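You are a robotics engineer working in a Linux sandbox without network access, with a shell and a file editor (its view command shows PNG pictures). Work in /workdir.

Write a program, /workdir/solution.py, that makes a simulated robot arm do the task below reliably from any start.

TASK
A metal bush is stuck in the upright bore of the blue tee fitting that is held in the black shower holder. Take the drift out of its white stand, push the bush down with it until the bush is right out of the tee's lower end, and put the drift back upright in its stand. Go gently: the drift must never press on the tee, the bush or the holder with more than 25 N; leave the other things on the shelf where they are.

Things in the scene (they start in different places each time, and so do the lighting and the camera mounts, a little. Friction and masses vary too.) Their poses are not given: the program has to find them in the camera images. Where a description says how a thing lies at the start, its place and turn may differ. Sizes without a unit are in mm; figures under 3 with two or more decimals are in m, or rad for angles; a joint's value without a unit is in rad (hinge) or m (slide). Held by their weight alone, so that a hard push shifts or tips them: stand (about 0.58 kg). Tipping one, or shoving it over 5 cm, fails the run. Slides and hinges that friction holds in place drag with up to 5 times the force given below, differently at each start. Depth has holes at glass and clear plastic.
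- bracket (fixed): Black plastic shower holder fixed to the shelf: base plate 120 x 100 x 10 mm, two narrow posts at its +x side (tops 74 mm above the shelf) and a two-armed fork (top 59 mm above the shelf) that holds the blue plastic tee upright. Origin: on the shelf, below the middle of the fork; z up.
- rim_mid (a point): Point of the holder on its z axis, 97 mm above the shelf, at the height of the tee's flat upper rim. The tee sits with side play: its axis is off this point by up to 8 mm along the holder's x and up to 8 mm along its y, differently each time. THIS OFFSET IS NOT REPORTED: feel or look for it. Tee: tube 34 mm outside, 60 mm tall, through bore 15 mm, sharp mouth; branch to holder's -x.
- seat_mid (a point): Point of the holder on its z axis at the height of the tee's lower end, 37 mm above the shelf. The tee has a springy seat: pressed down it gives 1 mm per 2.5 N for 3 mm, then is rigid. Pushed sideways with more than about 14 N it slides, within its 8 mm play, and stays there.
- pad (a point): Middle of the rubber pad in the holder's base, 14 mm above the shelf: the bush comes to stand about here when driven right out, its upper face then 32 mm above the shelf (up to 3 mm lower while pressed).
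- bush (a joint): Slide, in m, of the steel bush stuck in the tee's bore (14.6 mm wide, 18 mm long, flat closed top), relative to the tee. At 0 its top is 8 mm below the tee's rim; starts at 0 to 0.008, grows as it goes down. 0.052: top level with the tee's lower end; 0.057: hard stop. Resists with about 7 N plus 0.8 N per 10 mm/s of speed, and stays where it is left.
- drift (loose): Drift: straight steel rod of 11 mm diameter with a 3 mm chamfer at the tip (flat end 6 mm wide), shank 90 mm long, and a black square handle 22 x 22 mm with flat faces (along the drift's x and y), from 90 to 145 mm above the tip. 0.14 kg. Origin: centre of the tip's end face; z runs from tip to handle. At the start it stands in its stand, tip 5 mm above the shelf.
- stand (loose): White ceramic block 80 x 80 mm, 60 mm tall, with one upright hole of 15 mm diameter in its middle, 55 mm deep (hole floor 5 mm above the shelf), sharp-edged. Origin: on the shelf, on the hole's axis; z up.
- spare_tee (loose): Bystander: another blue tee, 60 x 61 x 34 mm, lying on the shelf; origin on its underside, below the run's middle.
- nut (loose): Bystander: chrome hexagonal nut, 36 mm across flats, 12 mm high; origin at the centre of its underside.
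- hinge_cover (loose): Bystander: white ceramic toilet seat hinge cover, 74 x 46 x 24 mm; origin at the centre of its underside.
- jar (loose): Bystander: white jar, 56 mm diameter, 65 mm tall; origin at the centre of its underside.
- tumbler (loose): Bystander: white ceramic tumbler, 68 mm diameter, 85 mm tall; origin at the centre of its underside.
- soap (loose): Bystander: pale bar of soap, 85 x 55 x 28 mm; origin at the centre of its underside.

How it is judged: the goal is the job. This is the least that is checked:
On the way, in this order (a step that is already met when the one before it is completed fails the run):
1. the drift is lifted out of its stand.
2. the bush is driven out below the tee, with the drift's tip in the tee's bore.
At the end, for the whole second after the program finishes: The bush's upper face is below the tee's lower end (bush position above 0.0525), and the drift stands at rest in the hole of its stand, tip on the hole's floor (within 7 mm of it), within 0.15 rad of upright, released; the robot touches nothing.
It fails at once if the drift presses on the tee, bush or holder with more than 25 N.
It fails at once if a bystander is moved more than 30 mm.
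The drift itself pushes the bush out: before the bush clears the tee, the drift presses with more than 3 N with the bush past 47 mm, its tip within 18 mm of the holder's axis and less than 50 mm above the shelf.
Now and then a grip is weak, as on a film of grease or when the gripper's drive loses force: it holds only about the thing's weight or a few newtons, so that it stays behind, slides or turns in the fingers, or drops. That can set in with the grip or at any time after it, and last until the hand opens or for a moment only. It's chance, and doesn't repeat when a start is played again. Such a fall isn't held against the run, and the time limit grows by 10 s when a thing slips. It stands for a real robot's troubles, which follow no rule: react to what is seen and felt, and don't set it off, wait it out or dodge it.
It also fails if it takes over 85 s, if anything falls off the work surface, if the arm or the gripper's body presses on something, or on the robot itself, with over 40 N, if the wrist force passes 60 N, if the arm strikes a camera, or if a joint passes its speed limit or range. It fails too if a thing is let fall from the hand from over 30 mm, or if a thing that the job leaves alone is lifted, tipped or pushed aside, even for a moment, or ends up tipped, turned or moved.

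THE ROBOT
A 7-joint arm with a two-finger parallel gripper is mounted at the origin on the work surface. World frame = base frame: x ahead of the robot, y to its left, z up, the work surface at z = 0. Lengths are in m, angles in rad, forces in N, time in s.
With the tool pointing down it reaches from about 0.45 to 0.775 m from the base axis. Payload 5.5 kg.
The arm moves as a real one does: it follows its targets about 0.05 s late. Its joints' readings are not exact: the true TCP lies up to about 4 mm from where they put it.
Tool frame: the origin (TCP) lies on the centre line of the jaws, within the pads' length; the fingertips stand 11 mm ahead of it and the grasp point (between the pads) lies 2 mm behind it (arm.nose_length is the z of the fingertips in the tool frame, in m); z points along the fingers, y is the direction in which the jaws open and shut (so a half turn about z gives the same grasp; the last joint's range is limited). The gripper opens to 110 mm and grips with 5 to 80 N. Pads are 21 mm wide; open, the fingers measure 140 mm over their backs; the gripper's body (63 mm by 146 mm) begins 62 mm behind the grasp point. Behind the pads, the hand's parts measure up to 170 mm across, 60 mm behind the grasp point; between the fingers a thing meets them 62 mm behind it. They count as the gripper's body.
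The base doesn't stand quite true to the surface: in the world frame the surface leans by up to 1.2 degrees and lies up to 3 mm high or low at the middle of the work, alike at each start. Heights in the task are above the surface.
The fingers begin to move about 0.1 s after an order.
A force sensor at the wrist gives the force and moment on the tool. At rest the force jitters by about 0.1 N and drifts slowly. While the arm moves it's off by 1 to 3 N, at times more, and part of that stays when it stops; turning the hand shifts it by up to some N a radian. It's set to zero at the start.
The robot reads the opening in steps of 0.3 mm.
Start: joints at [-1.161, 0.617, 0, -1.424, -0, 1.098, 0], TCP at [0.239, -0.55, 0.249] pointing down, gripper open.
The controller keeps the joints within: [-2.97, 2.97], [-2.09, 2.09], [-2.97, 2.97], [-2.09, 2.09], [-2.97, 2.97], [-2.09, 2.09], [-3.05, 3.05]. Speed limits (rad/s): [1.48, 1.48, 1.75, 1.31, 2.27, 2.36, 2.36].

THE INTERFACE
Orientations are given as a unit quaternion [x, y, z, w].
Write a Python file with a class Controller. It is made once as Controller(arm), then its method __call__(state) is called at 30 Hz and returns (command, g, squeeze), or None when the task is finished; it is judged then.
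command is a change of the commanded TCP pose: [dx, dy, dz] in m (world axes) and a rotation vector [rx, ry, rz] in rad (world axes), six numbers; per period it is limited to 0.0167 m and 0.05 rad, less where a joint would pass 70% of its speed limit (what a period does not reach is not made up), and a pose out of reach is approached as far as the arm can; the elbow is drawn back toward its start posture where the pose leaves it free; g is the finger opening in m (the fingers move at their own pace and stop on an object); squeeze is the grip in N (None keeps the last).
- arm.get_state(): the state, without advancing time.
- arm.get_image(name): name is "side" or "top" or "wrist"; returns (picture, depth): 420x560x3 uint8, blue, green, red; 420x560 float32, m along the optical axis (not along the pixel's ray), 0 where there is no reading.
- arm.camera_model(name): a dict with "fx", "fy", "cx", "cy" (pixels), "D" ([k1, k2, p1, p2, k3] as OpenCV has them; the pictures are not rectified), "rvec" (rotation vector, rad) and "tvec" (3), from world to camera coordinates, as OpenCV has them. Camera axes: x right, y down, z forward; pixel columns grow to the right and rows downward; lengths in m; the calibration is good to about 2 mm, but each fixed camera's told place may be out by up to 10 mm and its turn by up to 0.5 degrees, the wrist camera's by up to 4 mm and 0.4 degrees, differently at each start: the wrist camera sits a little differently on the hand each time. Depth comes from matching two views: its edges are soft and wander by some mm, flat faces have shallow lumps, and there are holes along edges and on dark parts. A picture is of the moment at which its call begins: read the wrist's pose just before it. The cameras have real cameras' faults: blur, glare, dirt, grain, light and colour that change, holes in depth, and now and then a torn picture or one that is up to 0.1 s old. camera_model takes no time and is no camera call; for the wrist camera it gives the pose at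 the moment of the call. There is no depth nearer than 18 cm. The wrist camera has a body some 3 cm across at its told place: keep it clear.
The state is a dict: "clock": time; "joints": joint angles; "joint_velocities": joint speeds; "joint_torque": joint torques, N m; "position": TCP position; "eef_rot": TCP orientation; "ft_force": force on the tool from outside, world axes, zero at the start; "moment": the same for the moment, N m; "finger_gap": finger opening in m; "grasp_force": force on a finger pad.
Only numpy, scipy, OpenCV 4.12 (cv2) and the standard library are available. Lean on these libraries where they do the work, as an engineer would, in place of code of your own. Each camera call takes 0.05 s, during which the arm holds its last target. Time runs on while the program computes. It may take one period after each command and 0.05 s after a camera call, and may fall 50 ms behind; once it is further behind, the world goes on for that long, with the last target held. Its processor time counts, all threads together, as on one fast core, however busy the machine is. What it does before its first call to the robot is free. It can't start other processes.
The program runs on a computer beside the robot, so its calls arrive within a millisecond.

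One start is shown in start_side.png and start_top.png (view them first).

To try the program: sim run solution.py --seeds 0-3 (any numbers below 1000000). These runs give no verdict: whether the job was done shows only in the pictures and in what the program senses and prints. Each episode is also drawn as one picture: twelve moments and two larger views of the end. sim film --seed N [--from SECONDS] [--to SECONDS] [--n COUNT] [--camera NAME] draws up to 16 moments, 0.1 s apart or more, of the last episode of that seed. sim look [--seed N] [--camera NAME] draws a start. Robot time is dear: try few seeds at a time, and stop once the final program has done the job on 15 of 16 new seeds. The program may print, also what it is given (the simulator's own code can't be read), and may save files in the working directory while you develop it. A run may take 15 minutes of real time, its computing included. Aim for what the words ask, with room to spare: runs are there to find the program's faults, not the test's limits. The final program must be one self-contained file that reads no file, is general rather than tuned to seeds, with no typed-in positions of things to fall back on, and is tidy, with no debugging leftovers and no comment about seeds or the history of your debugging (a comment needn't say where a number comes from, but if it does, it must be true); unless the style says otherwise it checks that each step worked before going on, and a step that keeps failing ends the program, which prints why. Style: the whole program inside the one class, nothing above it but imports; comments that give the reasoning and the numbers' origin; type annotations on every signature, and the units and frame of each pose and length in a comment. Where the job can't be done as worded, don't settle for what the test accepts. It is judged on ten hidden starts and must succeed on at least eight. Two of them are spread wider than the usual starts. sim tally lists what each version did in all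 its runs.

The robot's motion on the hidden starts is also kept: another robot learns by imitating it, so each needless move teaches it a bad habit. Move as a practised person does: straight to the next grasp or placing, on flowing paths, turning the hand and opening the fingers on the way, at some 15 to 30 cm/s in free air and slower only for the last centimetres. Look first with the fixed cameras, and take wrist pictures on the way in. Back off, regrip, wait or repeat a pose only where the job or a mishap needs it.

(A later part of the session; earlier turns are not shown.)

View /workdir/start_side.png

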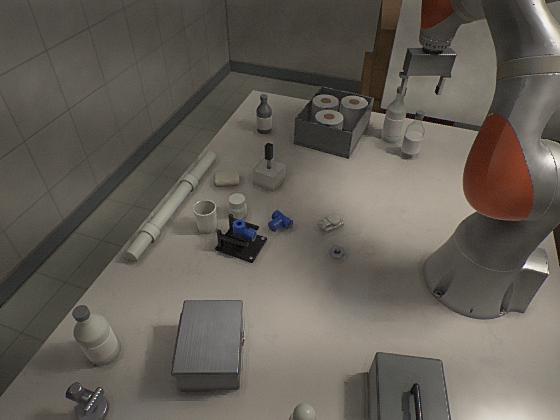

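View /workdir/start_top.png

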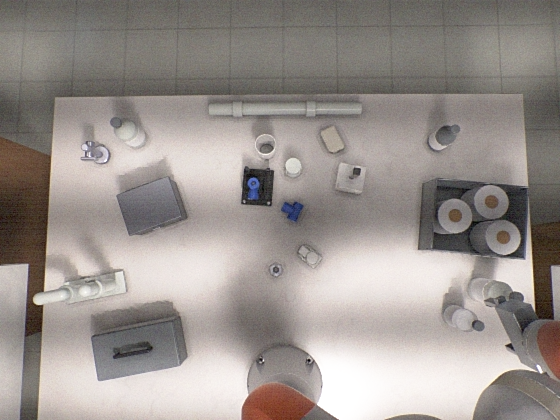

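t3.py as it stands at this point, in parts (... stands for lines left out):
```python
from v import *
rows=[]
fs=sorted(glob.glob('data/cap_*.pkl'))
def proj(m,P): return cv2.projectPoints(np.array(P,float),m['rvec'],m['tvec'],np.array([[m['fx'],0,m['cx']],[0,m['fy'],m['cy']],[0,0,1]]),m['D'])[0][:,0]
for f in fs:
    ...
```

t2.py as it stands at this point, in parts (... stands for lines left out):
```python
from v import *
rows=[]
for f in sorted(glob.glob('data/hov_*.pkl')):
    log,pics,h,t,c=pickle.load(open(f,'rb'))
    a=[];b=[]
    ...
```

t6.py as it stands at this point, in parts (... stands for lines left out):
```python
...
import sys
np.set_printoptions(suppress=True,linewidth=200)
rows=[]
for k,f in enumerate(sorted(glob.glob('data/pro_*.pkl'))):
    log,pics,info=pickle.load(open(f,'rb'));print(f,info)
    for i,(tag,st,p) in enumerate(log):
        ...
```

```bash
cd /workdir; cat > solution.py <<'E'
from collections import deque
from dataclasses import dataclass
from itertools import product
from typing import Any, Callable, Generator, Optional

import cv2
import numpy as np
from scipy.spatial.transform import Rotation


class Controller:
    """Takes the drift from its stand, drives the bush out of the tee and puts the drift back.

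    Units are m, rad, N and s. Points and directions are in the world frame unless marked "tool frame"
    or "drift frame". "Height" and "up" are measured along the shelf's normal. The job is written as
    generators that yield one command per period.
    """

    # (change of TCP pose: m and rad in world axes; finger opening in m; squeeze in N)
    Command = tuple[np.ndarray, float, float]
    Steps = Generator[Command, None, Any]

    # Sizes from the task's description, in m.
    DRIFT_LENGTH = 0.145
    SHANK_LENGTH = 0.090
    SHANK_RADIUS = 0.0055
    HANDLE_HALF = 0.011
    HOLE_RADIUS = 0.0075  # the tee's bore and the stand's hole alike
    TEE_RADIUS = 0.017
    RIM_HEIGHT = 0.097
    STAND_HEIGHT = 0.060
    STAND_DEPTH = 0.055
    PAD_HALF = 0.0105
    # Tip depths below the unloaded rim: 8 mm to the bush, plus its travel, plus the seat's 3 mm.
    OUT_DEPTH = 0.008 + 0.0525 + 0.003
    STOP_DEPTH = 0.008 + 0.057 + 0.003
    PALM_HOLD = DRIFT_LENGTH - 0.064  # TCP to tip when the handle has slid up against the palm

    HANDLE_ROUNDING = 0.004  # m, corner radius that best fits the wrist pictures
    SENSOR_SETBACK = 0.15  # m behind the TCP, from the ratio of moment to force under side loads
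    HOLD = 0.106  # m from the tip to the TCP: whole pads on the handle, near the centre of mass
    CARRY_HEIGHT = RIM_HEIGHT + 0.040  # m, of the tip: clears everything and leaves the bore in view
    OPEN_GAP = 0.050  # m: 14 mm to spare on each side of the handle
    SQUEEZE = 50.0  # N: twice the greatest push allowed
    SLIP = 0.005  # m of slide in the fingers that is surely more than the error of the fit

    PERIOD = 1 / 30  # s
    LAG = 0.047  # s by which the arm trails its target
    CRUISE = 0.28  # m/s
    ACCEL = 1.2  # m/s^2; stops are planned with half of it, so that they never overshoot
    TURN_RATE = 1.2  # rad/s, half the wrist's limit
    INNER_REACH = 0.45  # m from the base axis
    # A rigid contact stiffens by some 40 N/mm, and is felt about a period late. So the tip enters
    # a hole at 0.7 mm a period (the tee's seat gives 3 mm) and meets the hard stop at 0.12 mm.
    ENTRY_SPEED = 0.020  # m/s
    PUSH_SPEED = 0.030  # m/s, adds 2.4 N to the bush's drag
    CREEP_SPEED = 0.0035  # m/s
    FORCE_CAP = 20.0  # N, leaves 5 N for that delay and for the sensor's error
    TRIES = 4

    class Failure(Exception):
        """A step keeps failing, so the program ends."""

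    class Dropped(Exception):
        """The drift is no longer between the fingers."""

    @dataclass
    class Pose:
        """Pose of the drift: its tip (m) and its axes (z from tip to handle) in some parent frame."""

        tip: np.ndarray
        turn: Rotation

        @property
        def axis(self) -> np.ndarray:
            return self.turn.as_matrix()[:, 2]

        def at(self, length: float) -> np.ndarray:
            """The point of the axis `length` m from the tip, in the parent frame."""
            return self.tip + length * self.axis

    @dataclass
    class View:
        """One picture and where it was taken from."""

        focal: np.ndarray  # px
        centre: np.ndarray  # px
        axes: np.ndarray  # 3x3, world to camera
        eye: np.ndarray  # m, world
        grey: np.ndarray  # brightness, about 1 on the shelf
        blue: np.ndarray  # blue minus red on the same scale, about 0 on the shelf
        depth: np.ndarray  # m along the optical axis, 0 without a reading
        cloud: np.ndarray  # m, world, per pixel; NaN without a reading
        tcp: np.ndarray  # m, world
        hand: Rotation  # tool to world

        def sample(self, image: np.ndarray, points: np.ndarray, mode: int = cv2.INTER_LINEAR) -> np.ndarray:
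            """Values of `image` at N x M world points (m). For the wrist camera: it has no distortion."""
            local = (points - self.eye) @ self.axes.T
            pixels = local[..., :2] / local[..., 2:] * self.focal + self.centre
            return cv2.remap(image, pixels.astype(np.float32), None, mode, borderMode=cv2.BORDER_REPLICATE)

        def contrast(self, image: np.ndarray, points: np.ndarray, across: np.ndarray) -> np.ndarray:
            """Rise of `image` over two pixels, at world points (m), along the unit vectors `across`."""
            step = across * np.linalg.norm(points - self.eye, axis=-1, keepdims=True) / self.focal[0]
            return self.sample(image, points + step) - self.sample(image, points - step)

    def __init__(self, arm: Any) -> None:
        self.arm = arm
        self.rng = np.random.default_rng(0)
        self.rays: dict[str, np.ndarray] = {}  # camera frame, per pixel, scaled to z = 1
        self.mount_error = np.zeros(3)  # m, tool frame: true minus told place of the wrist camera
        self.up = np.array([0.0, 0.0, 1.0])  # the shelf's normal
        self.shelf = 0.0  # m: the shelf is the plane  point . up = shelf
        self.bore = np.zeros(3)  # m: middle of the tee's mouth
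        self.hole = np.zeros(3)  # m: middle of the stand's mouth
        self.held = self.Pose(np.zeros(3), Rotation.identity())  # the drift in the tool frame
        self.driven = False  # the bush is out
        self.state: dict[str, Any] = {}
        self.target = np.zeros(3)  # m: commanded TCP position
        self.attitude = Rotation.identity()  # commanded orientation, tool to world
        self.velocity = np.zeros(3)  # m/s, commanded
        self.spin = np.zeros(3)  # rad/s, commanded
        self.gap = self.OPEN_GAP  # m, commanded
        self.loads: deque[np.ndarray] = deque(maxlen=10)  # latest wrist forces (N) and moments (N m)
        self.tare = np.zeros(6)  # the same with the drift hanging free
        self.job = self._job()

    def __call__(self, state: dict[str, Any]) -> Optional[Command]:
        self.state = state
        self.loads.append(np.r_[state["ft_force"], state["moment"]])
        try:
            return next(self.job, None)
        except self.Failure as reason:
            print(f"Stopped: {reason}.")
            return None

    # ---------------------------------------------------------------- the job

    def _job(self) -> Steps:
        self.target = np.array(self.state["position"])
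        self.attitude = Rotation.from_quat(self.state["eef_rot"])
        top = self._survey()
        self._calibrate_mount()
        drift = yield from self._go_to_handle(top)
        self.hole = drift.at(self.STAND_DEPTH)
        for _ in range(self.TRIES):
            try:
                yield from self._grasp(drift)
                yield from self._draw_out(drift.at(self.STAND_DEPTH))
                if not self.driven:
                    yield from self._drive_bush()
                    yield from self._draw_out(self.bore)
                yield from self._put_back()
                yield from self._release()
                print("Done: the bush is out and the drift is back in its stand.")
                return
            except self.Dropped:
                raise self.Failure("dropped")
        raise self.Failure("the drift keeps slipping from the fingers")

    def _go_to_handle(self, top: np.ndarray) -> Steps:
        """Flies to above the standing drift, whose top is near `top` (m), and returns its world pose."""
        outward = np.arctan2(top[1], top[0])
        turn = self._level() * Rotation.from_euler("z", outward)
        drift = self.Pose(top - self.DRIFT_LENGTH * self.up, turn)

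        def hover() -> tuple[np.ndarray, Rotation]:
            # 75 mm over the top keeps it beyond the camera's 18 cm of blind range.
            return drift.at(self.DRIFT_LENGTH + 0.075), self._grasp_attitude(drift)

        def sight(view: Controller.View) -> Optional[np.ndarray]:
            nonlocal drift
            found = self._find_standing(view, drift)
            if found is None:
                return None
            drift = found
            return drift.at(self.DRIFT_LENGTH)

        yield from self._home_in("the drift's handle", hover, sight, [0.15, 0.04, 0.012])
        return drift

    def _grasp(self, drift: Pose) -> Steps:
        """Slides the open fingers down the handle, in line with the drift however it leans, and grips."""
        grip, attitude = drift.at(self.HOLD), self._grasp_attitude(drift)
        for _ in self._within(5.0, "the hand cannot reach the handle"):
            offset = self.target - grip
            height = offset @ drift.axis
            miss = np.linalg.norm(offset - height * drift.axis) + 0.03 * self._angle_to(attitude)
            # The fingertips stay above the handle until they are sure to pass it.
            wait = 0.060 if miss > 0.010 else 0.0
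            if np.linalg.norm(offset) < 0.004:  # the rest is covered before the fingers arrive
                break
            yield self._steer(grip + wait * drift.axis, attitude, 0.20, drift.axis)
        yield from self._close(grip, attitude)
        self.held = self._to_tool(drift, self.state["position"], Rotation.from_quat(self.state["eef_rot"]))
        self.held.tip[1] = 0.0
        self.held.turn = Rotation.from_euler("y", np.pi)

    def _close(self, grip: np.ndarray, attitude: Rotation) -> Steps:
        """Shuts the fingers with the TCP at `grip` (m) and checks that they hold the handle."""
        self.gap = 0.0
        firm = 0
        for _ in range(30):
            yield self._steer(grip, attitude, 0.05)
            on_handle = abs(self.state["finger_gap"] - 2 * self.HANDLE_HALF) < 0.003
            firm = firm + 1 if on_handle and self.state["grasp_force"] > self.SQUEEZE / 2 else 0
            if firm == 2:
                return
        raise self.Dropped

    def _draw_out(self, mouth: np.ndarray) -> Steps:
        """Lifts the drift out of the hole whose mouth is at `mouth` (m) and checks that it came along."""
        start, attitude = self.target.copy(), self.attitude
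        before = self._hold()
        for _ in self._within(4.0, "the drift does not come out"):
            if self._depth(mouth) < -0.012:
                break
            self._check_grip()
            yield self._steer(start + 0.20 * self.up, attitude, 0.18)
        self._track_held(self._look("wrist"), mouth)
        print("slide", self._hold() - before)

    def _carry_to(self, name: str, mouth: np.ndarray, find: Callable[[View, np.ndarray], Optional[np.ndarray]]) -> Steps:
        """Carries the drift, upright, to above a hole and corrects `mouth` (m) in place by `find`."""
        over = self.CARRY_HEIGHT - self._height(mouth)

        def hover() -> tuple[np.ndarray, Rotation]:
            self._check_grip()
            position, attitude = self._upright_at(mouth + over * self.up)
            # No sideways travel until the tip is above the tallest thing, the tee.
            low = self.RIM_HEIGHT + 0.005 - self._height(self._tip())
            if low > 0.015:
                position = self.target + self.up * ((position - self.target) @ self.up)
            return position, attitude

        def sight(view: Controller.View) -> Optional[np.ndarray]:
            found = find(view, mouth)
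            if found is not None:
                mouth[:] = found
            return found

        while self._height(self._tip()) < self.RIM_HEIGHT - 0.010:
            yield self._steer(*hover(), self.CRUISE)
        view = yield from self._home_in(name, hover, sight, [0.04, 0.012])
        self._track_held(view, mouth)

    def _enter(self, name: str, mouth: np.ndarray, find: Callable[[View, np.ndarray], Optional[np.ndarray]]) -> Steps:
        """Brings the tip 5 mm into a hole; if it lands beside it, lifts it and looks again."""
        for _ in range(self.TRIES):
            yield from self._carry_to(name, mouth, find)
            for _ in self._within(4.0, f"the drift cannot be lined up with {name}"):
                depth = self._depth(mouth)
                if depth > -0.004:
                    break
                off = np.linalg.norm(self._flat(self._tip() - mouth))
                room = max(0.0, -depth - 0.008)
                speed = min(self._braking(room) + self.ENTRY_SPEED, 0.15)
                yield self._feed(mouth, 0.0 if off > 0.001 + 0.5 * room else speed, False)
            self.tare = np.median(self.loads, axis=0)
            while self._push() < 4.0:
                if self._depth(mouth) > 0.005:
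                    return
                yield self._feed(mouth, self.ENTRY_SPEED, True)
            print(f"The tip missed {name}; looking again.")
            yield self._recoil()
        raise self.Failure(f"the tip keeps missing {name}")

    def _drive_bush(self) -> Steps:
        """Pushes the bush down until its hard stop is felt."""
        yield from self._enter("the tee's bore", self.bore, self._find_bore)
        recent: deque[float] = deque(maxlen=7)
        drag = 0.0  # N, the bush's friction without its part from speed
        checked = False
        for _ in self._within(25.0, "the bush does not reach its stop"):
            depth, push = self._depth(self.bore), self._push()
            speed = -self.velocity @ self.up
            recent.append(push - 80.0 * speed)
            room = self.STOP_DEPTH - 0.005 - depth
            if push > self.FORCE_CAP or (room < 0.002 and recent[-1] > drag + 3.0):
                yield self._recoil()
                print("stop", depth, push, drag)
                self.driven = True
                return
            drag = max(drag, float(np.median(recent)))
            if not checked and depth > 0.035:
                checked = True
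                self._track_held(self._look("wrist"), self.bore)
            speed = min(self.PUSH_SPEED, self.CREEP_SPEED + 5.0 * max(room, 0.0))
            yield self._feed(self.bore, speed, True)

    def _put_back(self) -> Steps:
        """Lowers the drift into the stand until the floor of the hole is felt."""
        yield from self._enter("the stand's hole", self.hole, self._find_hole)
        for _ in self._within(6.0, "the drift does not go down into its stand"):
            room = self.STAND_DEPTH - 0.004 - self._depth(self.hole)
            if self._push() > (3.0 if room < 0.002 else 8.0) or room < -0.008:
                yield self._recoil(0.0003)
                print("floor", room, self._push())
                return
            yield self._feed(self.hole, min(0.10, 0.010 + 5.0 * max(room, 0.0)), True)

    def _release(self) -> Steps:
        """Opens the fingers and lifts them clear of the handle."""
        self.gap = self.OPEN_GAP
        place, attitude = self.target.copy(), self.attitude
        for _ in self._within(2.0, "the fingers do not open"):
            if self.state["finger_gap"] > self.OPEN_GAP - 0.012:
                break
            yield self._steer(place, attitude, 0.05)
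        yield from self._move(place + 0.11 * self.up, attitude, 0.004)
        top = self.hole + (self.DRIFT_LENGTH - self.STAND_DEPTH) * self.up
        drift = self._find_standing(self._look("wrist"), self.Pose(top - self.DRIFT_LENGTH * self.up, self._level()))
        print("end", drift and (drift.tip - self.hole, drift.axis - self.up))

    # ---------------------------------------------------------------- motion

    def _within(self, seconds: float, complaint: str) -> Generator[None, None, None]:
        """Loop counter for a step that must be over in `seconds`."""
        end = self.state["clock"] + seconds
        while self.state["clock"] < end:
            yield
        raise self.Failure(complaint)

    def _home_in(self, name: str, hover: Callable[[], tuple[np.ndarray, Rotation]],
                 sight: Callable[[View], Optional[np.ndarray]], marks: list[float]) -> Steps:
        """Flies to the TCP pose `hover()`, taking a wrist picture at each distance in `marks` (m).

        A picture may be torn or old, so `sight` must return the same world point (m) twice, at
        different speeds, before the hand may go down. Returns the last picture.
        """
        seen: list[np.ndarray] = []
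        shots, since = 0, 3
        for _ in self._within(12.0, f"the hand cannot get above {name}"):
            position, attitude = hover()
            yield self._steer(position, attitude, self.CRUISE)
            since += 1
            away = position - self.target
            near = np.linalg.norm(self._flat(away)) < marks[min(shots, len(marks) - 1)]
            if not near or away @ self.up > 0.020 or since < 3:
                continue
            view = self._look("wrist")
            found = sight(view)
            shots, since = shots + 1, 0
            if found is not None:
                if shots >= len(marks) and any(np.linalg.norm(found - other) < 0.002 for other in seen):
                    return view
                seen.append(found)
            if shots > 12:
                raise self.Failure(f"the wrist camera cannot make out {name}")

    def _move(self, position: np.ndarray, attitude: Rotation, tolerance: float) -> Steps:
        """Moves the TCP to within `tolerance` (m) of `position` (m), turning it to `attitude`."""
        for _ in self._within(10.0, "the arm cannot reach its goal"):
            if np.linalg.norm(position - self.target) < tolerance and self._angle_to(attitude) < 10 * tolerance:
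                return
            yield self._steer(position, attitude, self.CRUISE)

    def _steer(self, position: np.ndarray, attitude: Rotation, speed: float, axis: Optional[np.ndarray] = None) -> Command:
        """One period toward a TCP pose (m, world), at up to `speed` (m/s).

        Travel along `axis` (default: up) and across it brake separately, which rounds the corners.
        """
        axis = self.up if axis is None else axis
        away = position - self.target
        along = (away @ axis) * axis
        across = away - along
        distance = np.linalg.norm(across)
        if distance > 0.10:  # bend a long path round the base instead of cutting inside the arm's reach
            ahead = self.target + across * 0.10 / distance
            least = min(self.INNER_REACH, np.hypot(*position[:2]))
            ahead[:2] *= max(1.0, least / np.hypot(*ahead[:2]))
            across = self._unit(ahead - self.target) * distance
        wish = sum(self._unit(part) * min(speed, self._braking(np.linalg.norm(part))) for part in (along, across))
        return self._command(self._limit(wish, speed), attitude, distance / speed)

    def _feed(self, mouth: np.ndarray, speed: float, yielding: bool) -> Command:
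        """One period of lowering the upright drift at `speed` (m/s) on the axis through `mouth` (m).

        When `yielding`, `mouth` is shifted in place the way the wall pushes, so the shank runs free.
        """
        self._check_grip()
        if yielding:
            # The moment shows a side load far more cleanly than the force does while the arm moves.
            lever = self.attitude.apply(self.held.tip + [0.0, 0.0, self.SENSOR_SETBACK])
            force, moment = np.split(self.loads[-1] - self.tare, 2)
            moment = moment - np.cross(lever, (force @ self.up) * self.up)
            side = np.cross(moment, self.up) / (lever @ self.up)
            # 2 mm/s per N above 0.4 N: stable against the few N/mm with which the grip resists.
            mouth += self._limit(0.002 * (side - self._limit(side, 0.4)), 0.010) * self.PERIOD
        position, attitude = self._upright_at(mouth)
        across = self._flat(position - self.target)
        wish = self._unit(across) * self._braking(np.linalg.norm(across)) - speed * self.up
        return self._command(wish, attitude, 0.0)

    def _recoil(self, length: float = 0.001) -> Command:
        """Stops at once and draws back by `length` (m) beyond what the arm still had to catch up."""
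        step = length * self.up - self.velocity * self.LAG
        self.target = self.target + step
        self.velocity, self.spin = np.zeros(3), np.zeros(3)
        return np.r_[step, self.spin], self.gap, self.SQUEEZE

    def _command(self, wish: np.ndarray, attitude: Rotation, time_left: float) -> Command:
        """Ramps to the velocity `wish` (m/s) and spreads the turn to `attitude` over `time_left` (s)."""
        # The arm drops what it cannot reach in a period, so the record of its target follows the readings.
        self.target = self.target + 0.1 * (self.state["position"] + self.LAG * self.velocity - self.target)
        actual = Rotation.from_rotvec(self.LAG * self.spin) * Rotation.from_quat(self.state["eef_rot"])
        self.attitude = Rotation.from_rotvec(0.1 * (actual * self.attitude.inv()).as_rotvec()) * self.attitude

        turn = (attitude * self.attitude.inv()).as_rotvec()
        spin = self._limit(turn / max(time_left, 0.17), self.TURN_RATE)
        self.spin = self.spin + self._limit(spin - self.spin, 6.0 * self.PERIOD)
        self.velocity = self.velocity + self._limit(wish - self.velocity, self.ACCEL * self.PERIOD)
        self.target = self.target + self.velocity * self.PERIOD
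        self.attitude = Rotation.from_rotvec(self.spin * self.PERIOD) * self.attitude
        return np.r_[self.velocity, self.spin] * self.PERIOD, self.gap, self.SQUEEZE

    def _braking(self, distance: float) -> float:
        """Speed (m/s) from which the hand glides to rest in `distance` (m)."""
        return min(np.sqrt(self.ACCEL * distance), 7.0 * distance)

    # ---------------------------------------------------------------- touch and geometry

    def _check_grip(self) -> None:
        if self.state["finger_gap"] < 1.5 * self.SHANK_RADIUS:
            raise self.Dropped

    def _push(self) -> float:
        """Force (N) with which the drift presses down."""
        return float((self.loads[-1] - self.tare)[:3] @ self.up)

    def _tip(self) -> np.ndarray:
        """The held drift's tip (m, world) at the commanded pose."""
        return self.target + self.attitude.apply(self.held.tip)

    def _hold(self) -> float:
        """Distance (m) along the held drift from its tip to the TCP."""
        return float(-self.held.tip @ self.held.axis)

    def _depth(self, mouth: np.ndarray) -> float:
        """How far (m) the held drift's tip is below `mouth` (m, world)."""
        return float((mouth - self._tip()) @ self.up)

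    def _height(self, points: np.ndarray) -> np.ndarray:
        """Heights (m) of world points above the shelf."""
        return points @ self.up - self.shelf

    def _flat(self, vectors: np.ndarray) -> np.ndarray:
        """The part of world vectors that is parallel to the shelf."""
        return vectors - (vectors @ self.up)[..., None] * self.up

    def _level(self) -> Rotation:
        """The world's axes tilted so that z is the shelf's normal."""
        return self._swing(np.array([0.0, 0.0, 1.0]), self.up)

    def _angle_to(self, attitude: Rotation) -> float:
        return float((attitude * self.attitude.inv()).magnitude())

    def _upright_at(self, tip: np.ndarray) -> tuple[np.ndarray, Rotation]:
        """The nearest TCP pose (m, world) that stands the held drift upright with its tip at `tip` (m)."""
        attitude = self._swing(self.attitude.apply(self.held.axis), self.up) * self.attitude
        return tip - attitude.apply(self.held.tip), attitude

    def _grasp_attitude(self, drift: Pose) -> Rotation:
        """Tool orientation in line with a standing drift (world pose), pads on two faces of its handle."""
        return drift.turn * Rotation.from_euler("y", np.pi)

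    def _to_tool(self, drift: Pose, tcp: np.ndarray, hand: Rotation) -> Pose:
        return self.Pose(hand.inv().apply(drift.tip - tcp), hand.inv() * drift.turn)

    @staticmethod
    def _swing(start: np.ndarray, end: np.ndarray) -> Rotation:
        """The least rotation that takes one direction to another."""
        return Rotation.align_vectors(end, start)[0]

    @staticmethod
    def _unit(vectors: np.ndarray) -> np.ndarray:
        return vectors / (np.linalg.norm(vectors, axis=-1, keepdims=True) + 1e-12)

    @staticmethod
    def _limit(vector: np.ndarray, length: float) -> np.ndarray:
        return vector * min(1.0, length / (np.linalg.norm(vector) + 1e-12))

    # ---------------------------------------------------------------- vision

    def _look(self, name: str) -> View:
        state, model = self.arm.get_state(), self.arm.camera_model(name)
        picture, depth = self.arm.get_image(name)
        focal, centre = np.array([model["fx"], model["fy"]]), np.array([model["cx"], model["cy"]])
        if name not in self.rays:
            matrix = np.array([[focal[0], 0, centre[0]], [0, focal[1], centre[1]], [0, 0, 1]])
            pixels = np.dstack(np.indices(depth.shape, np.float32)[::-1])
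            rays = cv2.undistortPoints(pixels.reshape(-1, 1, 2), matrix, model["D"]).reshape(pixels.shape)
            self.rays[name] = np.dstack([rays, np.ones_like(depth)])
        hand = Rotation.from_quat(state["eef_rot"])
        axes = Rotation.from_rotvec(model["rvec"]).as_matrix()
        eye = -axes.T @ model["tvec"] + (hand.apply(self.mount_error) if name == "wrist" else 0.0)
        local = self.rays[name] * np.where(depth > 0, depth, np.nan)[..., None]
        cloud = cv2.transform(local, np.c_[axes.T, eye])
        # The shelf fills most of the picture's middle; dividing by its colour removes the light's.
        white = np.percentile(picture[100:280:4, 140:420:4].reshape(-1, 3), 70, axis=0) + 1.0
        colour = cv2.GaussianBlur(picture.astype(np.float32), (0, 0), 0.7)
        grey = cv2.transform(colour, np.ones((1, 3)) / white.sum())
        blue = cv2.transform(colour, np.array([[1.0, 0.0, -1.0]]) / white)
        return self.View(focal, centre, axes, eye, grey, blue, depth, cloud, np.array(state["position"]), hand)

    def _survey(self) -> np.ndarray:
        """Finds the shelf and the tee with the fixed cameras; returns the top of the drift (m, world)."""
        for _ in range(self.TRIES):
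            views = [self._look("top"), self._look("side")]
            planes = [self._fit_shelf(view) for view in views]
            slope = np.mean(planes, axis=0)
            self.up = self._unit(np.r_[-slope[:2], 1.0])
            self.shelf = slope[2] * self.up[2]
            top = bore = None
            for view, plane in zip(views, planes):
                # Each camera's own plane takes its error of height out.
                height = view.cloud @ np.r_[-plane[:2], 1.0] - plane[2]
                height[~self._in_reach(view.cloud)] = np.nan
                top = self._spot_handle(view, height) if top is None else top
                bore = self._spot_tee(view, height) if bore is None else bore
            if top is not None and bore is not None:
                self.bore = bore + (self.RIM_HEIGHT - self._height(bore)) * self.up
                standing = self.STAND_HEIGHT - self.STAND_DEPTH + self.DRIFT_LENGTH
                return top + (standing - self._height(top)) * self.up
        raise self.Failure("the fixed cameras do not show both the drift in its stand and the tee")

    @staticmethod
    def _in_reach(points: np.ndarray) -> np.ndarray:
        """Which world points (m) lie ahead of the robot, within its reach and a margin."""
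        radius = np.hypot(points[..., 0], points[..., 1])
        return (points[..., 0] > 0.0) & (radius > 0.30) & (radius < 0.85)

    def _fit_shelf(self, view: View) -> np.ndarray:
        """(a, b, c) of the shelf's plane z = a x + b y + c (m, world) as one camera sees it."""
        points = view.cloud[::3, ::3][self._in_reach(view.cloud[::3, ::3])]
        design = np.c_[points[:, :2], np.ones(len(points))]
        plane = np.zeros(3)
        for band in (0.030, 0.012, 0.006, 0.005):  # narrows to twice the depth's noise
            on = np.abs(design @ plane - points[:, 2]) < band
            plane = np.linalg.lstsq(design[on], points[on, 2], rcond=None)[0]
        return plane

    def _spot_handle(self, view: View, height: np.ndarray) -> Optional[np.ndarray]:
        """A point (m, world) on a small thing as tall as the standing drift, with the stand's top round it."""
        count, labels, stats, _ = cv2.connectedComponentsWithStats((height > 0.120).astype(np.uint8))
        deck = view.cloud[np.abs(height - self.STAND_HEIGHT) < 0.006]
        best, best_support = None, 100  # px; the stand's top covers about 700
        for label in range(1, count):
            if not 10 < stats[label, cv2.CC_STAT_AREA] < 250:
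                continue
            blob = labels == label
            point = np.median(view.cloud[blob], axis=0).astype(float)
            support = np.sum(np.linalg.norm(deck[:, :2] - point[:2], axis=1) < 0.045)
            if 0.135 < np.percentile(height[blob], 90) < 0.165 and support > best_support:
                best, best_support = point, support
        return best

    def _spot_tee(self, view: View, height: np.ndarray) -> Optional[np.ndarray]:
        """A point (m, world) on the bluest patch at the rim's height; the spare tee lies far lower."""
        weight = np.where(np.abs(height - self.RIM_HEIGHT) < 0.010, view.blue, 0.0)
        patch = cv2.blur(weight, (11, 11))  # px, the rim's size in the fixed cameras
        row, column = np.unravel_index(patch.argmax(), patch.shape)
        if patch[row, column] < 0.03:
            return None
        window = np.s_[max(row - 6, 0):row + 7, max(column - 6, 0):column + 7]
        return np.median(view.cloud[window][weight[window] > patch[row, column] / 2], axis=0).astype(float)

    def _maximise(self, score: Callable[[np.ndarray], np.ndarray], spread: list[float],
                  rounds: int = 8) -> tuple[np.ndarray, float]:
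        """Cross-entropy search about zero for the best of `score`, which rates many rows of offsets at once."""
        scale = np.array(spread)
        mean, covariance = np.zeros(len(scale)), np.eye(len(scale))
        for _ in range(rounds):
            trials = self.rng.multivariate_normal(mean, covariance, 160, method="cholesky")
            trials[0] = mean
            # The slight pull to zero decides what the picture leaves open.
            rating = score(trials * scale) - 0.004 * np.sum(trials ** 2, axis=1)
            elite = trials[np.argsort(rating)[-16:]]
            mean, covariance = elite.mean(axis=0), np.cov(elite.T) + 0.15 * covariance
        return mean * scale, float(score(mean[None] * scale)[0])

    def _calibrate_mount(self) -> None:
        """Finds the wrist camera's true place on the hand from the dark outlines of the open fingertips."""
        half, nose, pad = self.state["finger_gap"] / 2, self.arm.nose_length, self.PAD_HALF
        points, outward = [], []  # m, tool frame
        for side, share in product((1, -1), np.linspace(0.15, 0.85, 6)):
            points += [[-pad, side * (half + 0.015 * share), nose],
                       [pad * (2 * share - 1), side * half, nose],
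                       [pad, side * half, nose - 0.022 * share]]
            outward += [[-1, 0, 0], [0, -side, 0], [0, -side, 0]]
        for _ in range(self.TRIES):
            view = self._look("wrist")

            def score(errors: np.ndarray) -> np.ndarray:
                world = view.tcp + (np.array(points) - errors[:, None]) @ view.hand.as_matrix().T
                return view.contrast(view.grey, world, view.hand.apply(outward)).mean(axis=1)

            error, quality = self._maximise(score, [0.003] * 3)
            if quality > 0.12:
                self.mount_error = error
                return
        raise self.Failure("the wrist camera does not show the fingertips")

    def _find_bore(self, view: View, guess: np.ndarray) -> Optional[np.ndarray]:
        """Middle (m, world) of the tee's mouth: a blue ring."""
        return self._find_mouth(view, guess, view.blue, [(self.HOLE_RADIUS, 1), (self.TEE_RADIUS, -1)])

    def _find_hole(self, view: View, guess: np.ndarray) -> Optional[np.ndarray]:
        """Middle (m, world) of the stand's mouth: a dark disc in the white top."""
        return self._find_mouth(view, guess, view.grey, [(self.HOLE_RADIUS, 1)])

    def _find_mouth(self, view: View, guess: np.ndarray, image: np.ndarray,
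                    circles: list[tuple[float, int]]) -> Optional[np.ndarray]:
        """Fits level circles (radius in m; 1 if `image` rises outward, else -1) within 30 mm of `guess` (m)."""
        angles = np.linspace(0, 2 * np.pi, 20, endpoint=False)
        plane = self._level().as_matrix()[:, :2].T
        ring = np.c_[np.cos(angles), np.sin(angles)] @ plane
        points = np.vstack([radius * ring for radius, _ in circles])
        across = np.vstack([sign * ring for _, sign in circles])
        middle = guess

        def score(shifts: np.ndarray) -> np.ndarray:
            rise = view.contrast(image, (middle + shifts @ plane)[:, None] + points, across)
            return np.tanh(rise / 0.25).mean(axis=1)

        grid = np.array(list(product(np.arange(-0.030, 0.031, 0.0015), repeat=2)))
        middle = guess + grid[score(grid).argmax()] @ plane
        # The depth of the flat face round the mouth says how far along the line of sight it lies.
        face = view.sample(view.cloud, middle + np.array([0.011, 0.013])[:, None, None] * ring, cv2.INTER_NEAREST)
        rise = (face - middle) @ self.up
        rise = rise[np.abs(rise) < 0.020]
        if len(rise) < 10:
            return None
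        ray = middle - view.eye
        middle = middle + ray * np.median(rise) / (ray @ self.up)
        shift, quality = self._maximise(score, [0.001] * 2, 4)
        self.q = quality
        return middle + shift @ plane if quality > 0.2 else None

    def _find_standing(self, view: View, guess: Pose) -> Optional[Pose]:
        """World pose of a drift standing in a hole, near the world pose `guess` and turned like it."""
        offsets = view.cloud[::2, ::2].reshape(-1, 3) - guess.at(self.DRIFT_LENGTH)
        offsets = offsets[np.abs(offsets @ self.up) < 0.025]
        offsets = offsets[np.linalg.norm(offsets, axis=1) < 0.050]
        if len(offsets) < 20:
            return None
        rise = offsets @ self.up
        face = offsets[rise > np.percentile(rise, 80) - 0.003]
        top = guess.at(self.DRIFT_LENGTH) + self._flat(face.mean(axis=0)) + np.median(face @ self.up) * self.up
        drift = self.Pose(top - self.DRIFT_LENGTH * guess.axis, guess.turn)
        # The square repeats every quarter turn: scan that first, then refine with the lean set free.
        steps = (-0.002, 0.0, 0.002)
        grid = np.array(list(product(steps, steps, [0], [0], [0], np.linspace(-0.72, 0.72, 12))))
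        tips, frames = self._vary(drift, self.DRIFT_LENGTH, grid)
        best = self._rate_handle(view, tips, frames, False).argmax()
        drift = self.Pose(tips[best], Rotation.from_matrix(frames[best]))

        def score(changes: np.ndarray) -> np.ndarray:
            return self._rate_handle(view, *self._vary(drift, self.DRIFT_LENGTH, changes), False)

        change, quality = self._maximise(score, [0.0012, 0.0012, 0.0003, 0.035, 0.035, 0.15])
        self.q = quality
        tips, frames = self._vary(drift, self.DRIFT_LENGTH, change[None])
        return self.Pose(tips[0], Rotation.from_matrix(frames[0])) if quality > 0.3 else None

    def _track_held(self, view: View, mouth: np.ndarray) -> bool:
        """Updates the drift's pose in the fingers; what is below `mouth` (m, world) is hidden."""
        drift = self.Pose(view.tcp + view.hand.apply(self.held.tip), view.hand * self.held.turn)
        hold = self._hold()
        sunk = max(0.0, (mouth - drift.tip) @ self.up + 0.005)

        def score(changes: np.ndarray) -> np.ndarray:
            tips, frames = self._vary(drift, hold, changes)
            return (self._rate_handle(view, tips, frames, True) + 2 * self._rate_shank(view, tips, frames, sunk)) / 3

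        change, quality = self._maximise(score, [0.001, 0.0005, 0.006, 0.02, 0.03, 0.0], 10)
        self.q = quality
        tips, frames = self._vary(drift, hold, change[None])
        self.held = self._to_tool(self.Pose(tips[0], Rotation.from_matrix(frames[0])), view.tcp, view.hand)
        return True

    @staticmethod
    def _vary(drift: Pose, pivot: float, changes: np.ndarray) -> tuple[np.ndarray, np.ndarray]:
        """Tips (m) and axes of `drift` after each row of `changes`: a shift (m) and a rotation vector (rad),
        both in the drift frame, the rotation about the point `pivot` m from the tip."""
        frames = (drift.turn * Rotation.from_rotvec(changes[:, 3:])).as_matrix()
        return drift.at(pivot) + drift.turn.apply(changes[:, :3]) - pivot * frames[:, :, 2], frames

    def _rate_handle(self, view: View, tips: np.ndarray, frames: np.ndarray, gripped: bool) -> np.ndarray:
        """How well (up to 1) the dark handle's outline fits the picture, for many world poses of the drift."""
        # The handle is a smaller box grown by the rounding. Each of its edges joins two faces, and is
        # part of the outline when just one of them is turned to the camera.
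        faces = np.r_[np.eye(3), -np.eye(3)]
        pairs = [(a, b) for i, a in enumerate(faces) for b in faces[:i] if a @ b == 0]
        if gripped:  # the fingers hide all but the edges across the lower end
            pairs = [(a, b) for a, b in pairs if (a + b)[2] < 0 and (a + b)[1] == 0]
        first, second = np.repeat(np.array(pairs), 4, axis=0).transpose(1, 0, 2)
        shares = np.tile(np.linspace(-0.85, 0.85, 4), len(pairs))[:, None]
        half_length = (self.DRIFT_LENGTH - self.SHANK_LENGTH) / 2
        box = np.array([self.HANDLE_HALF, self.HANDLE_HALF, half_length]) - self.HANDLE_ROUNDING
        local = (first + second + shares * np.cross(first, second)) * box + [0, 0, self.SHANK_LENGTH + half_length]
        points, first, second = (part @ frames.transpose(0, 2, 1) for part in (local, first, second))
        points = points + tips[:, None]
        facing = [np.einsum("nmk,nmk->nm", normal, points - view.eye)[..., None] for normal in (first, second)]
        outward = self._unit(first * np.abs(facing[1]) + second * np.abs(facing[0]))
        outline = (facing[0] * facing[1] < 0)[..., 0]
        rise = view.contrast(view.grey, points + self.HANDLE_ROUNDING * outward, outward)
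        return np.sum(np.tanh(rise / 0.3) * outline, axis=1) / np.maximum(outline.sum(axis=1), 1)

    def _rate_shank(self, view: View, tips: np.ndarray, frames: np.ndarray, sunk: float) -> np.ndarray:
        """The same for the shank's outline and depth, leaving out the `sunk` m nearest the tip."""
        axes = frames[:, None, :, 2]
        lengths = np.linspace(sunk + 0.008, max(sunk + 0.010, 0.060), 8)
        points = tips[:, None] + lengths[:, None] * axes
        sideways = self._unit(np.cross(axes, points - view.eye))
        # Bright steel can be lighter or darker than what lies behind it.
        edges = sum(np.tanh(np.abs(view.contrast(view.grey, points + self.SHANK_RADIUS * out, out)) / 0.2)
                    for out in (sideways, -sideways)).mean(axis=1) / 2
        front = points + self.SHANK_RADIUS * np.cross(axes, sideways)
        reading = view.sample(view.depth, front, cv2.INTER_NEAREST)
        error = reading - (front - view.eye) @ view.axes[2]
        rating = edges + np.mean(1 / (1 + (error / 0.005) ** 2), axis=1)
        if sunk > 0:
            return rating / 2
        ray = self._unit(tips[:, None] - view.eye)
        cosine = np.sum(ray * axes, axis=-1, keepdims=True)
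        out = self._unit(cosine * ray - axes)
        # Seen from behind, the outline ends at the chamfer's upper edge; from the side, at the flat end.
        reach = np.maximum(0.003 * np.abs(cosine), self.SHANK_RADIUS * np.abs(cosine) - 0.003 * np.sqrt(1 - cosine ** 2))
        end = np.tanh(np.abs(view.contrast(view.grey, tips[:, None] + reach * out, out)) / 0.2)[:, 0]
        return (rating + 0.5 * end) / 2.5
E
cat > off.py <<'E'
import numpy as np,pickle,glob,time,cv2
from scipy.spatial.transform import Rotation
from solution import Controller as C
np.set_printoptions(suppress=True,linewidth=220,precision=1)
class Arm:
    nose_length=.011
    def get_state(s):return s.st
    def camera_model(s,n):return s.d[n][0]
    def get_image(s,n):return s.d[n][1:]
def load(c,p):
    c.arm.st=c.state=p[1];c.arm.d={'wrist':p[2:]};return c._look('wrist')
E
cat > t8.py <<'E'
from off import *
for f in sorted(glob.glob('data/cap_*.pkl')):
    d=pickle.load(open(f,'rb'))
    for k in(0,1):
        a=Arm();a.st=d['state'];a.d={n:d[n][k] for n in('top','side','wrist')};c=C(a);c.state=a.st
        t=time.time();top=c._survey();t1=time.time();c._calibrate_mount();print(top*1e3,c.bore*1e3,c.up*1e3,c.mount_error*1e3,round(t1-t,2),round(time.time()-t1,3))
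for f in sorted(glob.glob('data/hov_*.pkl')):
    log,pics,h,t,pl=pickle.load(open(f,'rb'));c=C(Arm());c.up=c._unit(np.r_[-pl[:2],1]);print(f)
    for p in pics[:9]:
        t0=time.time();v=load(c,p);r=c._find_standing(v,c.Pose(h-.145*c.up,c._level()))
        print(p[1]['position']*1e3,r and(r.at(.145)*1e3,(r.axis-c.up)*1e3,np.degrees(r.turn.as_euler('zyx')[0]).round(),round(c.q,2)),round(time.time()-t0,3))
    for p in pics[10:]:
        t0=time.time();v=load(c,p);r=c._find_bore(v,t);print(r is not None and r*1e3,round(c.q,2),round(time.time()-t0,3))
for k,f in enumerate(sorted(glob.glob('data/pro_*.pkl'))):
    if k==1:continue
    log,pics,info=pickle.load(open(f,'rb'));c=C(Arm());c.up=info['up'];c.mount_error=info['shift'];print(f)
    H=info['top']-.09*c.up
    for p in pics[3:]:
        t0=time.time();v=load(c,p)
        if p[0] in('h','end'):
            r=c._find_standing(v,c.Pose(info['top']-.145*c.up,c._level()));print(p[0],r and c._to_tool(r,info['G'],v.hand).tip*1e3,c.q);continue
        if p[0] in('h2','pre'):continue
        M=H if np.linalg.norm((v.tcp-H)[:2])<.1 else info['B'];o=[]
        for dz in(0,.012,-.012):
            c.held=c.Pose(np.array([0,0,.106+dz]),Rotation.from_euler('y',np.pi));t0=time.time();c._track_held(v,M);o.append(np.r_[c.held.tip*1e3,c.held.at(.106)[:2]*1e3,c.q*10])
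        t1=time.time()-t0
        r=c._find_hole(v,H) if M is H else c._find_bore(v,M)
        print('%6s'%p[0],*o,round(t1,3),r is not None and r*1e3,round(c.q,2))
E
OMP_NUM_THREADS=1 python3 t8.py
```

```text
[539.1 105.4 157. ] [ 592.1 -197.   100.7] [  9.3  -9.5 999.9] [-0.   0.1  1.2] 0.11 0.046
[539.9 102.8 157.1] [ 589.2 -194.1  100.8] [  8.7  -9.7 999.9] [-0.   0.1  1.2] 0.09 0.046
[440.4 309.4 154.9] [491.7 -84.7  93.4] [ 10.4 -20.2 999.7] [-1.8 -2.7  0.2] 0.09 0.036
[440.3 312.1 155. ] [491.7 -85.   93.6] [ 10.3 -19.8 999.8] [-1.8 -2.7  0.2] 0.09 0.045
[ 591.2 -185.   146. ] [572.5 104.7  98.6] [  4.3 -19.3 999.8] [-3.2  0.6 -1.4] 0.1 0.047
[ 590.3 -183.5  146.1] [572.3 106.1  98.7] [  4.6 -19.1 999.8] [-3.2  0.6 -1.4] 0.1 0.046
[ 591.2 -100.9  144.7] [659.  162.5  95.5] [ 13.2 -17.9 999.8] [-2.7  1.2  1. ] 0.09 0.042
[ 591.5 -101.   144.6] [658.8 162.2  95.4] [ 13.6 -18.1 999.7] [-2.6  1.2  1. ] 0.08 0.042
[571.4 229.7 153.3] [ 527.2 -156.8   93.5] [  7.4 -18.2 999.8] [ 2.6  1.  -2.3] 0.09 0.043
[571.2 231.7 153.3] [ 527.4 -156.8   93.4] [  7.3 -18.5 999.8] [ 2.6  1.  -2.3] 0.09 0.046
[ 445.3 -234.6  139.9] [624.7  83.1  91. ] [ 11.3 -19.3 999.7] [ 0.4  0.1 -3.7] 0.1 0.044
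[ 448.1 -233.2  139.9] [625.   83.9  90.9] [ 11.2 -19.1 999.8] [ 0.5  0.1 -3.8] 0.09 0.046
data/hov_1799214720398295483.pkl
[ 424.9 -313.5  254.6] (array([588.9, -96.6, 148.8]), array([ -4.2, -23.4,  -0.6]), np.float64(-16.0), 0.39) 0.067
[ 471.  -254.7  256.1] (array([589.4, -93.6, 147.9]), array([18.7, 27.3, -0.3]), np.float64(10.0), 0.76) 0.046
[ 513.6 -200.4  257.5] (array([588.9, -95.9, 147.3]), array([ 19.2, -18.8,  -0.9]), np.float64(9.0), 0.52) 0.036
[ 549.6 -154.4  258.6] (array([587.9, -94.7, 147.2]), array([ 8.4, 10.1, -0. ]), np.float64(12.0), 0.69) 0.042
[ 576.1 -120.6  259.5] (array([587.2, -94.8, 147. ]), array([ 5.3, 67.7, -1.2]), np.float64(7.0), 0.67) 0.036
[ 590.1 -102.7  259.9] (array([587.2, -95.1, 147. ]), array([-9. , 51.8, -0.4]), np.float64(9.0), 0.72) 0.04
[ 591.6 -100.9  260. ] (array([587. , -95.2, 147.1]), array([-5. , 25.7,  0.1]), np.float64(16.0), 0.72) 0.038
[ 591.6 -100.9  260. ] (array([587.1, -95.1, 147.1]), array([-3.1, 26.7,  0.1]), np.float64(16.0), 0.72) 0.039
[ 591.6 -100.9  220. ] (array([587.6, -95.6, 147.1]), array([-11.1,  34. ,   0.1]), np.float64(16.0), 0.72) 0.037
[648.6 161.6  98.4] 0.57 0.025
[649.2 170.5  96.6] 0.67 0.025
[647.9 161.4  97.9] 0.75 0.025
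[647.5 161.5  97.5] 0.78 0.028
[647.6 161.5  97.4] 0.77 0.027
[648.  161.4  97.6] 0.75 0.032
data/hov_1799214720445368565.pkl
[ 424.6 -357.8  254.6] (array([ 582.1, -181.6,  143.6]), array([ 16.4, -11.6,  -0.5]), np.float64(-29.0), 0.88) 0.066
[ 470.6 -310.   256.1] (array([ 584.2, -184.6,  143.5]), array([ 25.2, -27.5,  -1.4]), np.float64(-31.0), 0.84) 0.04
[ 513.1 -265.8  257.5] (array([ 583.5, -185.5,  143.8]), array([ 31.9, -23.3,  -1.4]), np.float64(-33.0), 0.75) 0.036
[ 549.1 -228.5  258.6] (array([ 583.1, -185.7,  143.7]), array([ 28.1, -16.8,  -1. ]), np.float64(-32.0), 0.77) 0.036
[ 575.6 -201.   259.5] (array([ 585.6, -183.7,  144. ]), array([ 36. , -22. ,  -1.5]), np.float64(-31.0), 0.84) 0.036
[ 589.6 -186.4  259.9] (array([ 582.3, -186.2,  143.9]), array([13.3,  8.7, -0. ]), np.float64(-28.0), 0.82) 0.035
[ 591. -185.  260.] (array([ 582.5, -186.2,  144. ]), array([39.5,  8.7, -0.9]), np.float64(-31.0), 0.83) 0.037
[ 591. -185.  260.] (array([ 582.5, -186.3,  143.9]), array([40.1,  8.8, -0.9]), np.float64(-31.0), 0.83) 0.037
[ 591. -185.  220.] (array([ 582.8, -186.2,  144.1]), array([ 3.1, 20.3,  0.2]), np.float64(-26.0), 0.79) 0.039
False 0.79 0.021
[558.8 113.9  94.5] 0.58 0.027
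[559.7 103.8  96.1] 0.69 0.023
[559.6 103.7  96. ] 0.73 0.027
[559.6 103.9  95.9] 0.73 0.03
[560.  104.   96.2] 0.72 0.03
data/hov_1799214721564378655.pkl
[ 355.7 -102.6  260.5] None 0.031
[381.8   9.9 262.1] (array([434.8, 296.8, 133.7]), array([15.7,  1.8, -0.2]), np.float64(3.0), 0.36) 0.04
[405.8 113.8 263.5] (array([438.7, 306. , 153.4]), array([17.9, -5.6, -0.5]), np.float64(-3.0), 0.79) 0.037
[426.1 201.7 264.6] (array([437.1, 300.5, 153.7]), array([-25. ,   5.7,   0. ]), np.float64(1.0), 0.63) 0.035
[441.  266.4 265.5] (array([437.3, 297.6, 153.9]), array([-20.4, -20.2,  -0.7]), np.float64(-3.0), 0.65) 0.034
[448.8 300.7 265.9] (array([437.2, 296.7, 154.3]), array([  2.6, -19.1,  -0.7]), np.float64(-6.0), 0.65) 0.033
[449.7 304.2 266. ] (array([436.7, 296.7, 154.1]), array([-15.8, -14.3,  -0.4]), np.float64(-9.0), 0.63) 0.034
[449.7 304.2 266. ] (array([437.1, 296.8, 154.2]), array([ -4. , -18.8,  -0.6]), np.float64(-6.0), 0.64) 0.036
[449.7 304.2 226. ] (array([437.5, 297.3, 154.5]), array([  1. , -22.3,  -0.8]), np.float64(-2.0), 0.68) 0.035
[488.9 -93.8  93.7] 0.61 0.025
[489.6 -93.9  93.5] 0.39 0.026
[489.7 -93.5  93.7] 0.81 0.026
[489.7 -93.4  93.7] 0.83 0.027
[489.8 -93.6  93.8] 0.83 0.027
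[490.3 -93.5  94.1] 0.82 0.027
data/pro_1799214960401690908.pkl
h [  1.1  -1.3 105.9] 0.7979060014088949
closed [ -2.1   0.6 119.8  -1.9  -0.2   6.5] [  8.4  -0.9 126.4   0.8   0.3   6.6] [  7.7  -0.1 102.7  -1.5   0.2   7. ] 0.024 [ 582.9 -181.7   55.9] 0.34
  lift [  6.1   2.1 106.1   0.3   0.1   7.8] [  4.8   0.6 109.2   1.8  -0.1   8.1] [  6.8  -0.  103.5  -1.    0.2   7.7] 0.025 [ 582.3 -182.2   56.1] 0.52
  lift [  6.    0.4 105.5  -0.1  -0.2   7.3] [  5.3   0.3 109.1   1.8  -0.1   8.6] [  6.    0.4 104.7  -0.4  -0.3   7.3] 0.026 [ 582.1 -181.4   56.2] 0.58
  lift [  6.3   0.4 106.    0.2  -0.2   8.4] [  6.4   0.5 106.6   0.5  -0.3   8.4] [  6.1   0.1 104.1  -0.7   0.    8.2] 0.025 [ 581.  -181.2   56. ] 0.86
  lift [  6.1   0.5 105.6  -0.   -0.1   8.3] [  6.2   0.5 105.9   0.1   0.    8.3] [  6.1  -0.  103.1  -1.2   0.2   8.4] 0.028 [ 580.9 -181.    55.8] 0.88
 carry [  5.9   0.1 104.7  -0.4   0.3   8.3] [  6.1   0.5 105.5  -0.   -0.    8.2] [  5.8   0.4 104.2  -0.7  -0.    8.3] 0.03 [ 580.4 -180.9   56. ] 0.85
 carry [  6.3   0.2 105.9   0.1  -0.1   6.7] [  6.3   0.2 106.3   0.3  -0.1   6.7] [  6.1   0.2 105.7   0.   -0.2   6.7] 0.028 False 0.67
 carry [  6.    0.4 104.   -0.3  -0.1   6.2] [  6.1   0.2 104.2  -0.2  -0.2   6.1] [  5.9   0.4 103.5  -0.7  -0.2   6.2] 0.027 [563.3 103.4  97.5] 0.62
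 carry [  6.2   0.6 105.8   0.1   0.1   7. ] [  6.4   0.6 106.2   0.3   0.1   6.9] [  6.2   0.1 103.3  -1.1   0.1   6.9] 0.024 [562.4 104.8  97.5] 0.69
     t [  5.6   1.  105.9   0.2  -0.1   7.3] [  5.7   1.2 106.5   0.5  -0.2   7.3] [  5.7   0.5 105.2  -0.2  -0.1   7.3] 0.027 [562.9 103.4  97.7] 0.71
   app [  6.    0.5 105.1  -0.3   0.    7. ] [  6.1   0.6 105.4  -0.1   0.1   6.9] [  5.8   0.6 104.6  -0.5  -0.1   7. ] 0.027 [562.8 103.4  97.6] 0.69
   app [  6.1  -0.7 104.   -0.4   0.    5.9] [  5.6   0.9 106.3   0.6   0.2   5.8] [  5.8  -0.1 103.3  -0.8   0.1   6. ] 0.028 [563.  103.   97.4] 0.59
   app [  6.1  -0.1 105.6  -0.    0.1   5.7] [  6.5   3.5 107.2   0.8   0.8   5.8] [  6.   -0.2 105.2  -0.2   0.3   5.7] 0.025 [563.4 103.4  97.6] 0.53
  push [  7.1   4.  106.2   0.4   0.5   5.6] [  6.    2.9 108.7   1.5   0.9   5.6] [  6.4  -0.2 103.7  -0.9   0.3   5.5] 0.026 [563.4 103.5  94.7] 0.51
 push2 [  7.4  -1.9 106.    0.2   0.3   5.7] [  7.3   3.8 110.9   2.5   0.9   5.8] [  6.9  -0.5 104.6  -0.5   0.3   5.6] 0.025 [563.4 103.5  94.9] 0.51
   out [  6.4  -1.7 104.   -0.8   0.2   6.4] [  5.1  -0.9 108.9   1.7  -0.2   6. ] [  6.4  -1.4 103.1  -1.2   0.2   6.4] 0.028 [562.8 103.4  97.4] 0.66
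  back [  5.7  -0.6 104.4   0.1   0.1   5.6] [  5.8  -0.7 104.6   0.2   0.    5.6] [  5.7  -0.8 104.2  -0.1   0.3   5.6] 0.026 [563.  103.8  97.2] 0.62
  back [  6.1   0.1 104.2  -0.7  -0.2   6.3] [  6.3   0.  106.2   0.3  -0.1   6.1] [  6.2   0.1 103.2  -1.2  -0.2   6.3] 0.026 False 0.63
  back [  6.1  -0.6 105.6  -0.    0.1   8.1] [  6.3  -0.2 106.2   0.2  -0.1   8.1] [  6.   -0.7 105.1  -0.3   0.2   8.1] 0.028 [ 580.1 -181.6   56.2] 0.85
  back [  6.1  -0.1 105.5  -0.1  -0.    8.4] [  6.1  -0.1 105.8   0.1   0.1   8.3] [  6.   -0.1 105.1  -0.3  -0.    8.3] 0.025 [ 580.9 -181.2   56. ] 0.88
  app2 [  6.2  -0.1 105.7   0.   -0.    8.2] [  6.1  -0.1 106.    0.2  -0.1   8.2] [  6.   -0.1 104.7  -0.5   0.    8.1] 0.026 [ 581.1 -181.2   55.9] 0.87
  app2 [  6.2  -0.4 105.8   0.    0.1   8. ] [  6.3  -0.3 106.    0.2   0.    8. ] [  6.1  -0.4 105.3  -0.2   0.1   7.9] 0.026 [ 581.9 -181.4   55.9] 0.76
  app2 [  6.3   0.2 106.2   0.3  -0.1   7.5] [  5.5   0.1 108.8   1.6  -0.1   8.6] [  6.3   0.2 105.6  -0.   -0.2   7.5] 0.025 [ 582.1 -181.2   55.9] 0.53
end [  4.2   0.8 105.8] 0.8425525029500326
data/pro_1799214967516563995.pkl
h [ -1.   -3.3 105.9] 0.7159215609232584
closed [  1.6  -1.4 113.9   0.6  -0.5   5. ] [  2.   -1.5 130.4   0.1  -0.5   6.9] [  2.4  -1.6 105.3  -0.5   0.1   7.2] 0.021 [588.4 -96.6  56.6] 0.37
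  lift [  3.9  -2.7 105.8  -0.3  -0.4   7.9] [  1.6  -3.1 109.1   1.5  -0.7   8. ] [  4.1  -1.6 104.8  -0.8  -0.5   7.3] 0.02 [588.4 -96.6  56.5] 0.51
  lift [  3.9  -2.8 103.8  -1.3  -0.4   7.3] [  3.3  -2.8 106.6   0.1  -0.5   8.2] [  3.9  -2.8 102.7  -1.8  -0.2   7.4] 0.023 [587.9 -96.1  56.8] 0.54
  lift [  3.8  -2.9 106.2  -0.1  -0.3   8.4] [  3.8  -2.9 106.7   0.1  -0.5   8.4] [  3.6  -2.9 106.   -0.2  -0.    8.4] 0.022 [586.8 -95.7  56.3] 0.85
  lift [  3.9  -3.1 106.5  -0.   -0.2   8.5] [  4.   -3.2 107.4   0.5  -0.4   8.4] [  3.9  -3.1 106.3  -0.1  -0.1   8.5] 0.027 [586.5 -95.6  56.4] 0.86
 carry [  4.   -3.1 107.2   0.4  -0.2   8.5] [  4.1  -3.1 107.5   0.5  -0.4   8.5] [  3.9  -2.9 106.7   0.1  -0.2   8.5] 0.031 [588.7 -90.4  55.9] 0.86
 carry [  4.1  -3.2 106.   -0.2  -0.1   7.2] [  4.2  -3.1 106.2  -0.1  -0.4   7.1] [  4.   -3.2 105.8  -0.3   0.1   7.2] 0.026 [651.  163.5  97.5] 0.61
 carry [  3.9  -2.6 105.3  -0.6  -0.3   8.6] [  4.1  -2.8 105.7  -0.4  -0.6   8.5] [  3.7  -2.7 104.7  -0.9   0.5   8.5] 0.027 [650.5 162.7  96.8] 0.72
 carry [  4.   -2.3 105.6  -0.4  -0.5   7.6] [  3.7  -2.9 108.1   0.8  -0.4   7.4] [  3.9  -2.2 105.4  -0.5  -0.4   7.6] 0.027 [650.4 162.5  96.7] 0.63
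     t [  3.6  -3.1 107.1   0.3  -0.3   7.6] [  3.7  -3.1 107.5   0.5  -0.3   7.6] [  3.8  -2.2 104.9  -0.8  -0.4   7.5] 0.029 [650.3 162.5  96.7] 0.62
   app [  3.9  -2.8 106.4  -0.1  -0.4   7.8] [  4.   -2.7 106.7   0.1  -0.6   7.8] [  3.9  -2.8 106.3  -0.1  -0.3   7.8] 0.029 [650.4 162.6  97.1] 0.62
   app [  3.8  -3.3 106.4  -0.   -0.3   7. ] [  2.9  -2.8 109.5   1.6  -0.6   7.1] [  3.7  -3.3 106.1  -0.2  -0.1   7. ] 0.015 [650.6 162.5  96.7] 0.6
   app [  3.6  -2.5 107.    0.3  -0.7   6.4] [  4.   -3.2 106.6   0.1  -0.4   7. ] [  3.6  -2.5 106.9   0.2  -0.6   6.4] 0.024 [650.9 162.7  96.9] 0.58
  push [  1.4   0.9 115.    0.5   0.5   4.1] [  4.8  -1.7 134.5  -0.1  -0.7   5. ] [  2.4   1.2 104.4  -0.9  -0.1   5.3] 0.023 [651.7 162.1  94.5] 0.35
 push2 [ -2.9   1.9 106.6  -0.    0.6   1.3] [  0.2   3.2 121.6  -0.1   1.    1.4] [  2.5  -0.4 115.2  -0.3   0.3   3.9] 0.02 False 0.39
   out [  2.8  -1.3 105.5  -0.4  -0.5   7. ] [  3.   -1.6 105.9  -0.2  -0.4   7. ] [  2.7  -1.2 105.2  -0.5  -0.5   7. ] 0.027 [650.8 162.5  97. ] 0.66
  back [  3.7  -2.3 104.8  -0.8  -0.2   7.4] [  3.9  -2.  106.3  -0.1  -0.4   7.3] [  3.6  -2.5 104.4  -1.    0.5   7.4] 0.037 [649.9 157.3  96.3] 0.72
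  back [  3.3  -2.7 106.2  -0.1  -0.1   6.5] [  3.3  -2.6 106.4   0.   -0.1   6.5] [  3.2  -2.6 105.9  -0.3   0.3   6.5] 0.029 [650.9 162.5  97.2] 0.58
  back [  3.3  -2.  106.4   0.   -0.1   8.3] [  3.4  -2.1 106.9   0.2  -0.2   8.3] [  3.5  -2.  106.   -0.2   0.    8.3] 0.024 [586.4 -95.6  56.1] 0.88
  back [  3.6  -1.9 105.3  -0.6  -0.1   8.4] [  3.3  -1.8 105.9  -0.2  -0.3   8.3] [  3.5  -1.9 105.1  -0.7  -0.1   8.4] 0.024 [586.3 -96.8  56.6] 0.85
  app2 [  3.4  -2.2 106.4   0.   -0.2   8.3] [  3.4  -2.4 107.    0.3  -0.4   8.3] [  3.4  -2.3 106.3  -0.1  -0.1   8.3] 0.024 [587.  -95.7  56.2] 0.84
  app2 [  3.3  -2.2 106.9   0.3  -0.2   7.8] [  3.4  -1.8 107.2   0.4  -0.3   7.8] [  3.4  -2.4 106.3  -0.1   0.2   7.8] 0.025 [587.8 -95.8  56.3] 0.71
  app2 [  3.2  -1.8 106.8   0.2  -0.3   7.1] [  3.1  -2.  106.3  -0.   -0.3   8.3] [  4.1  -2.1 103.6  -1.4   0.1   7.3] 0.025 [587.9 -95.8  56.4] 0.54
end [ -1.7  -3.7 112.9] 0.6484799385070801
```

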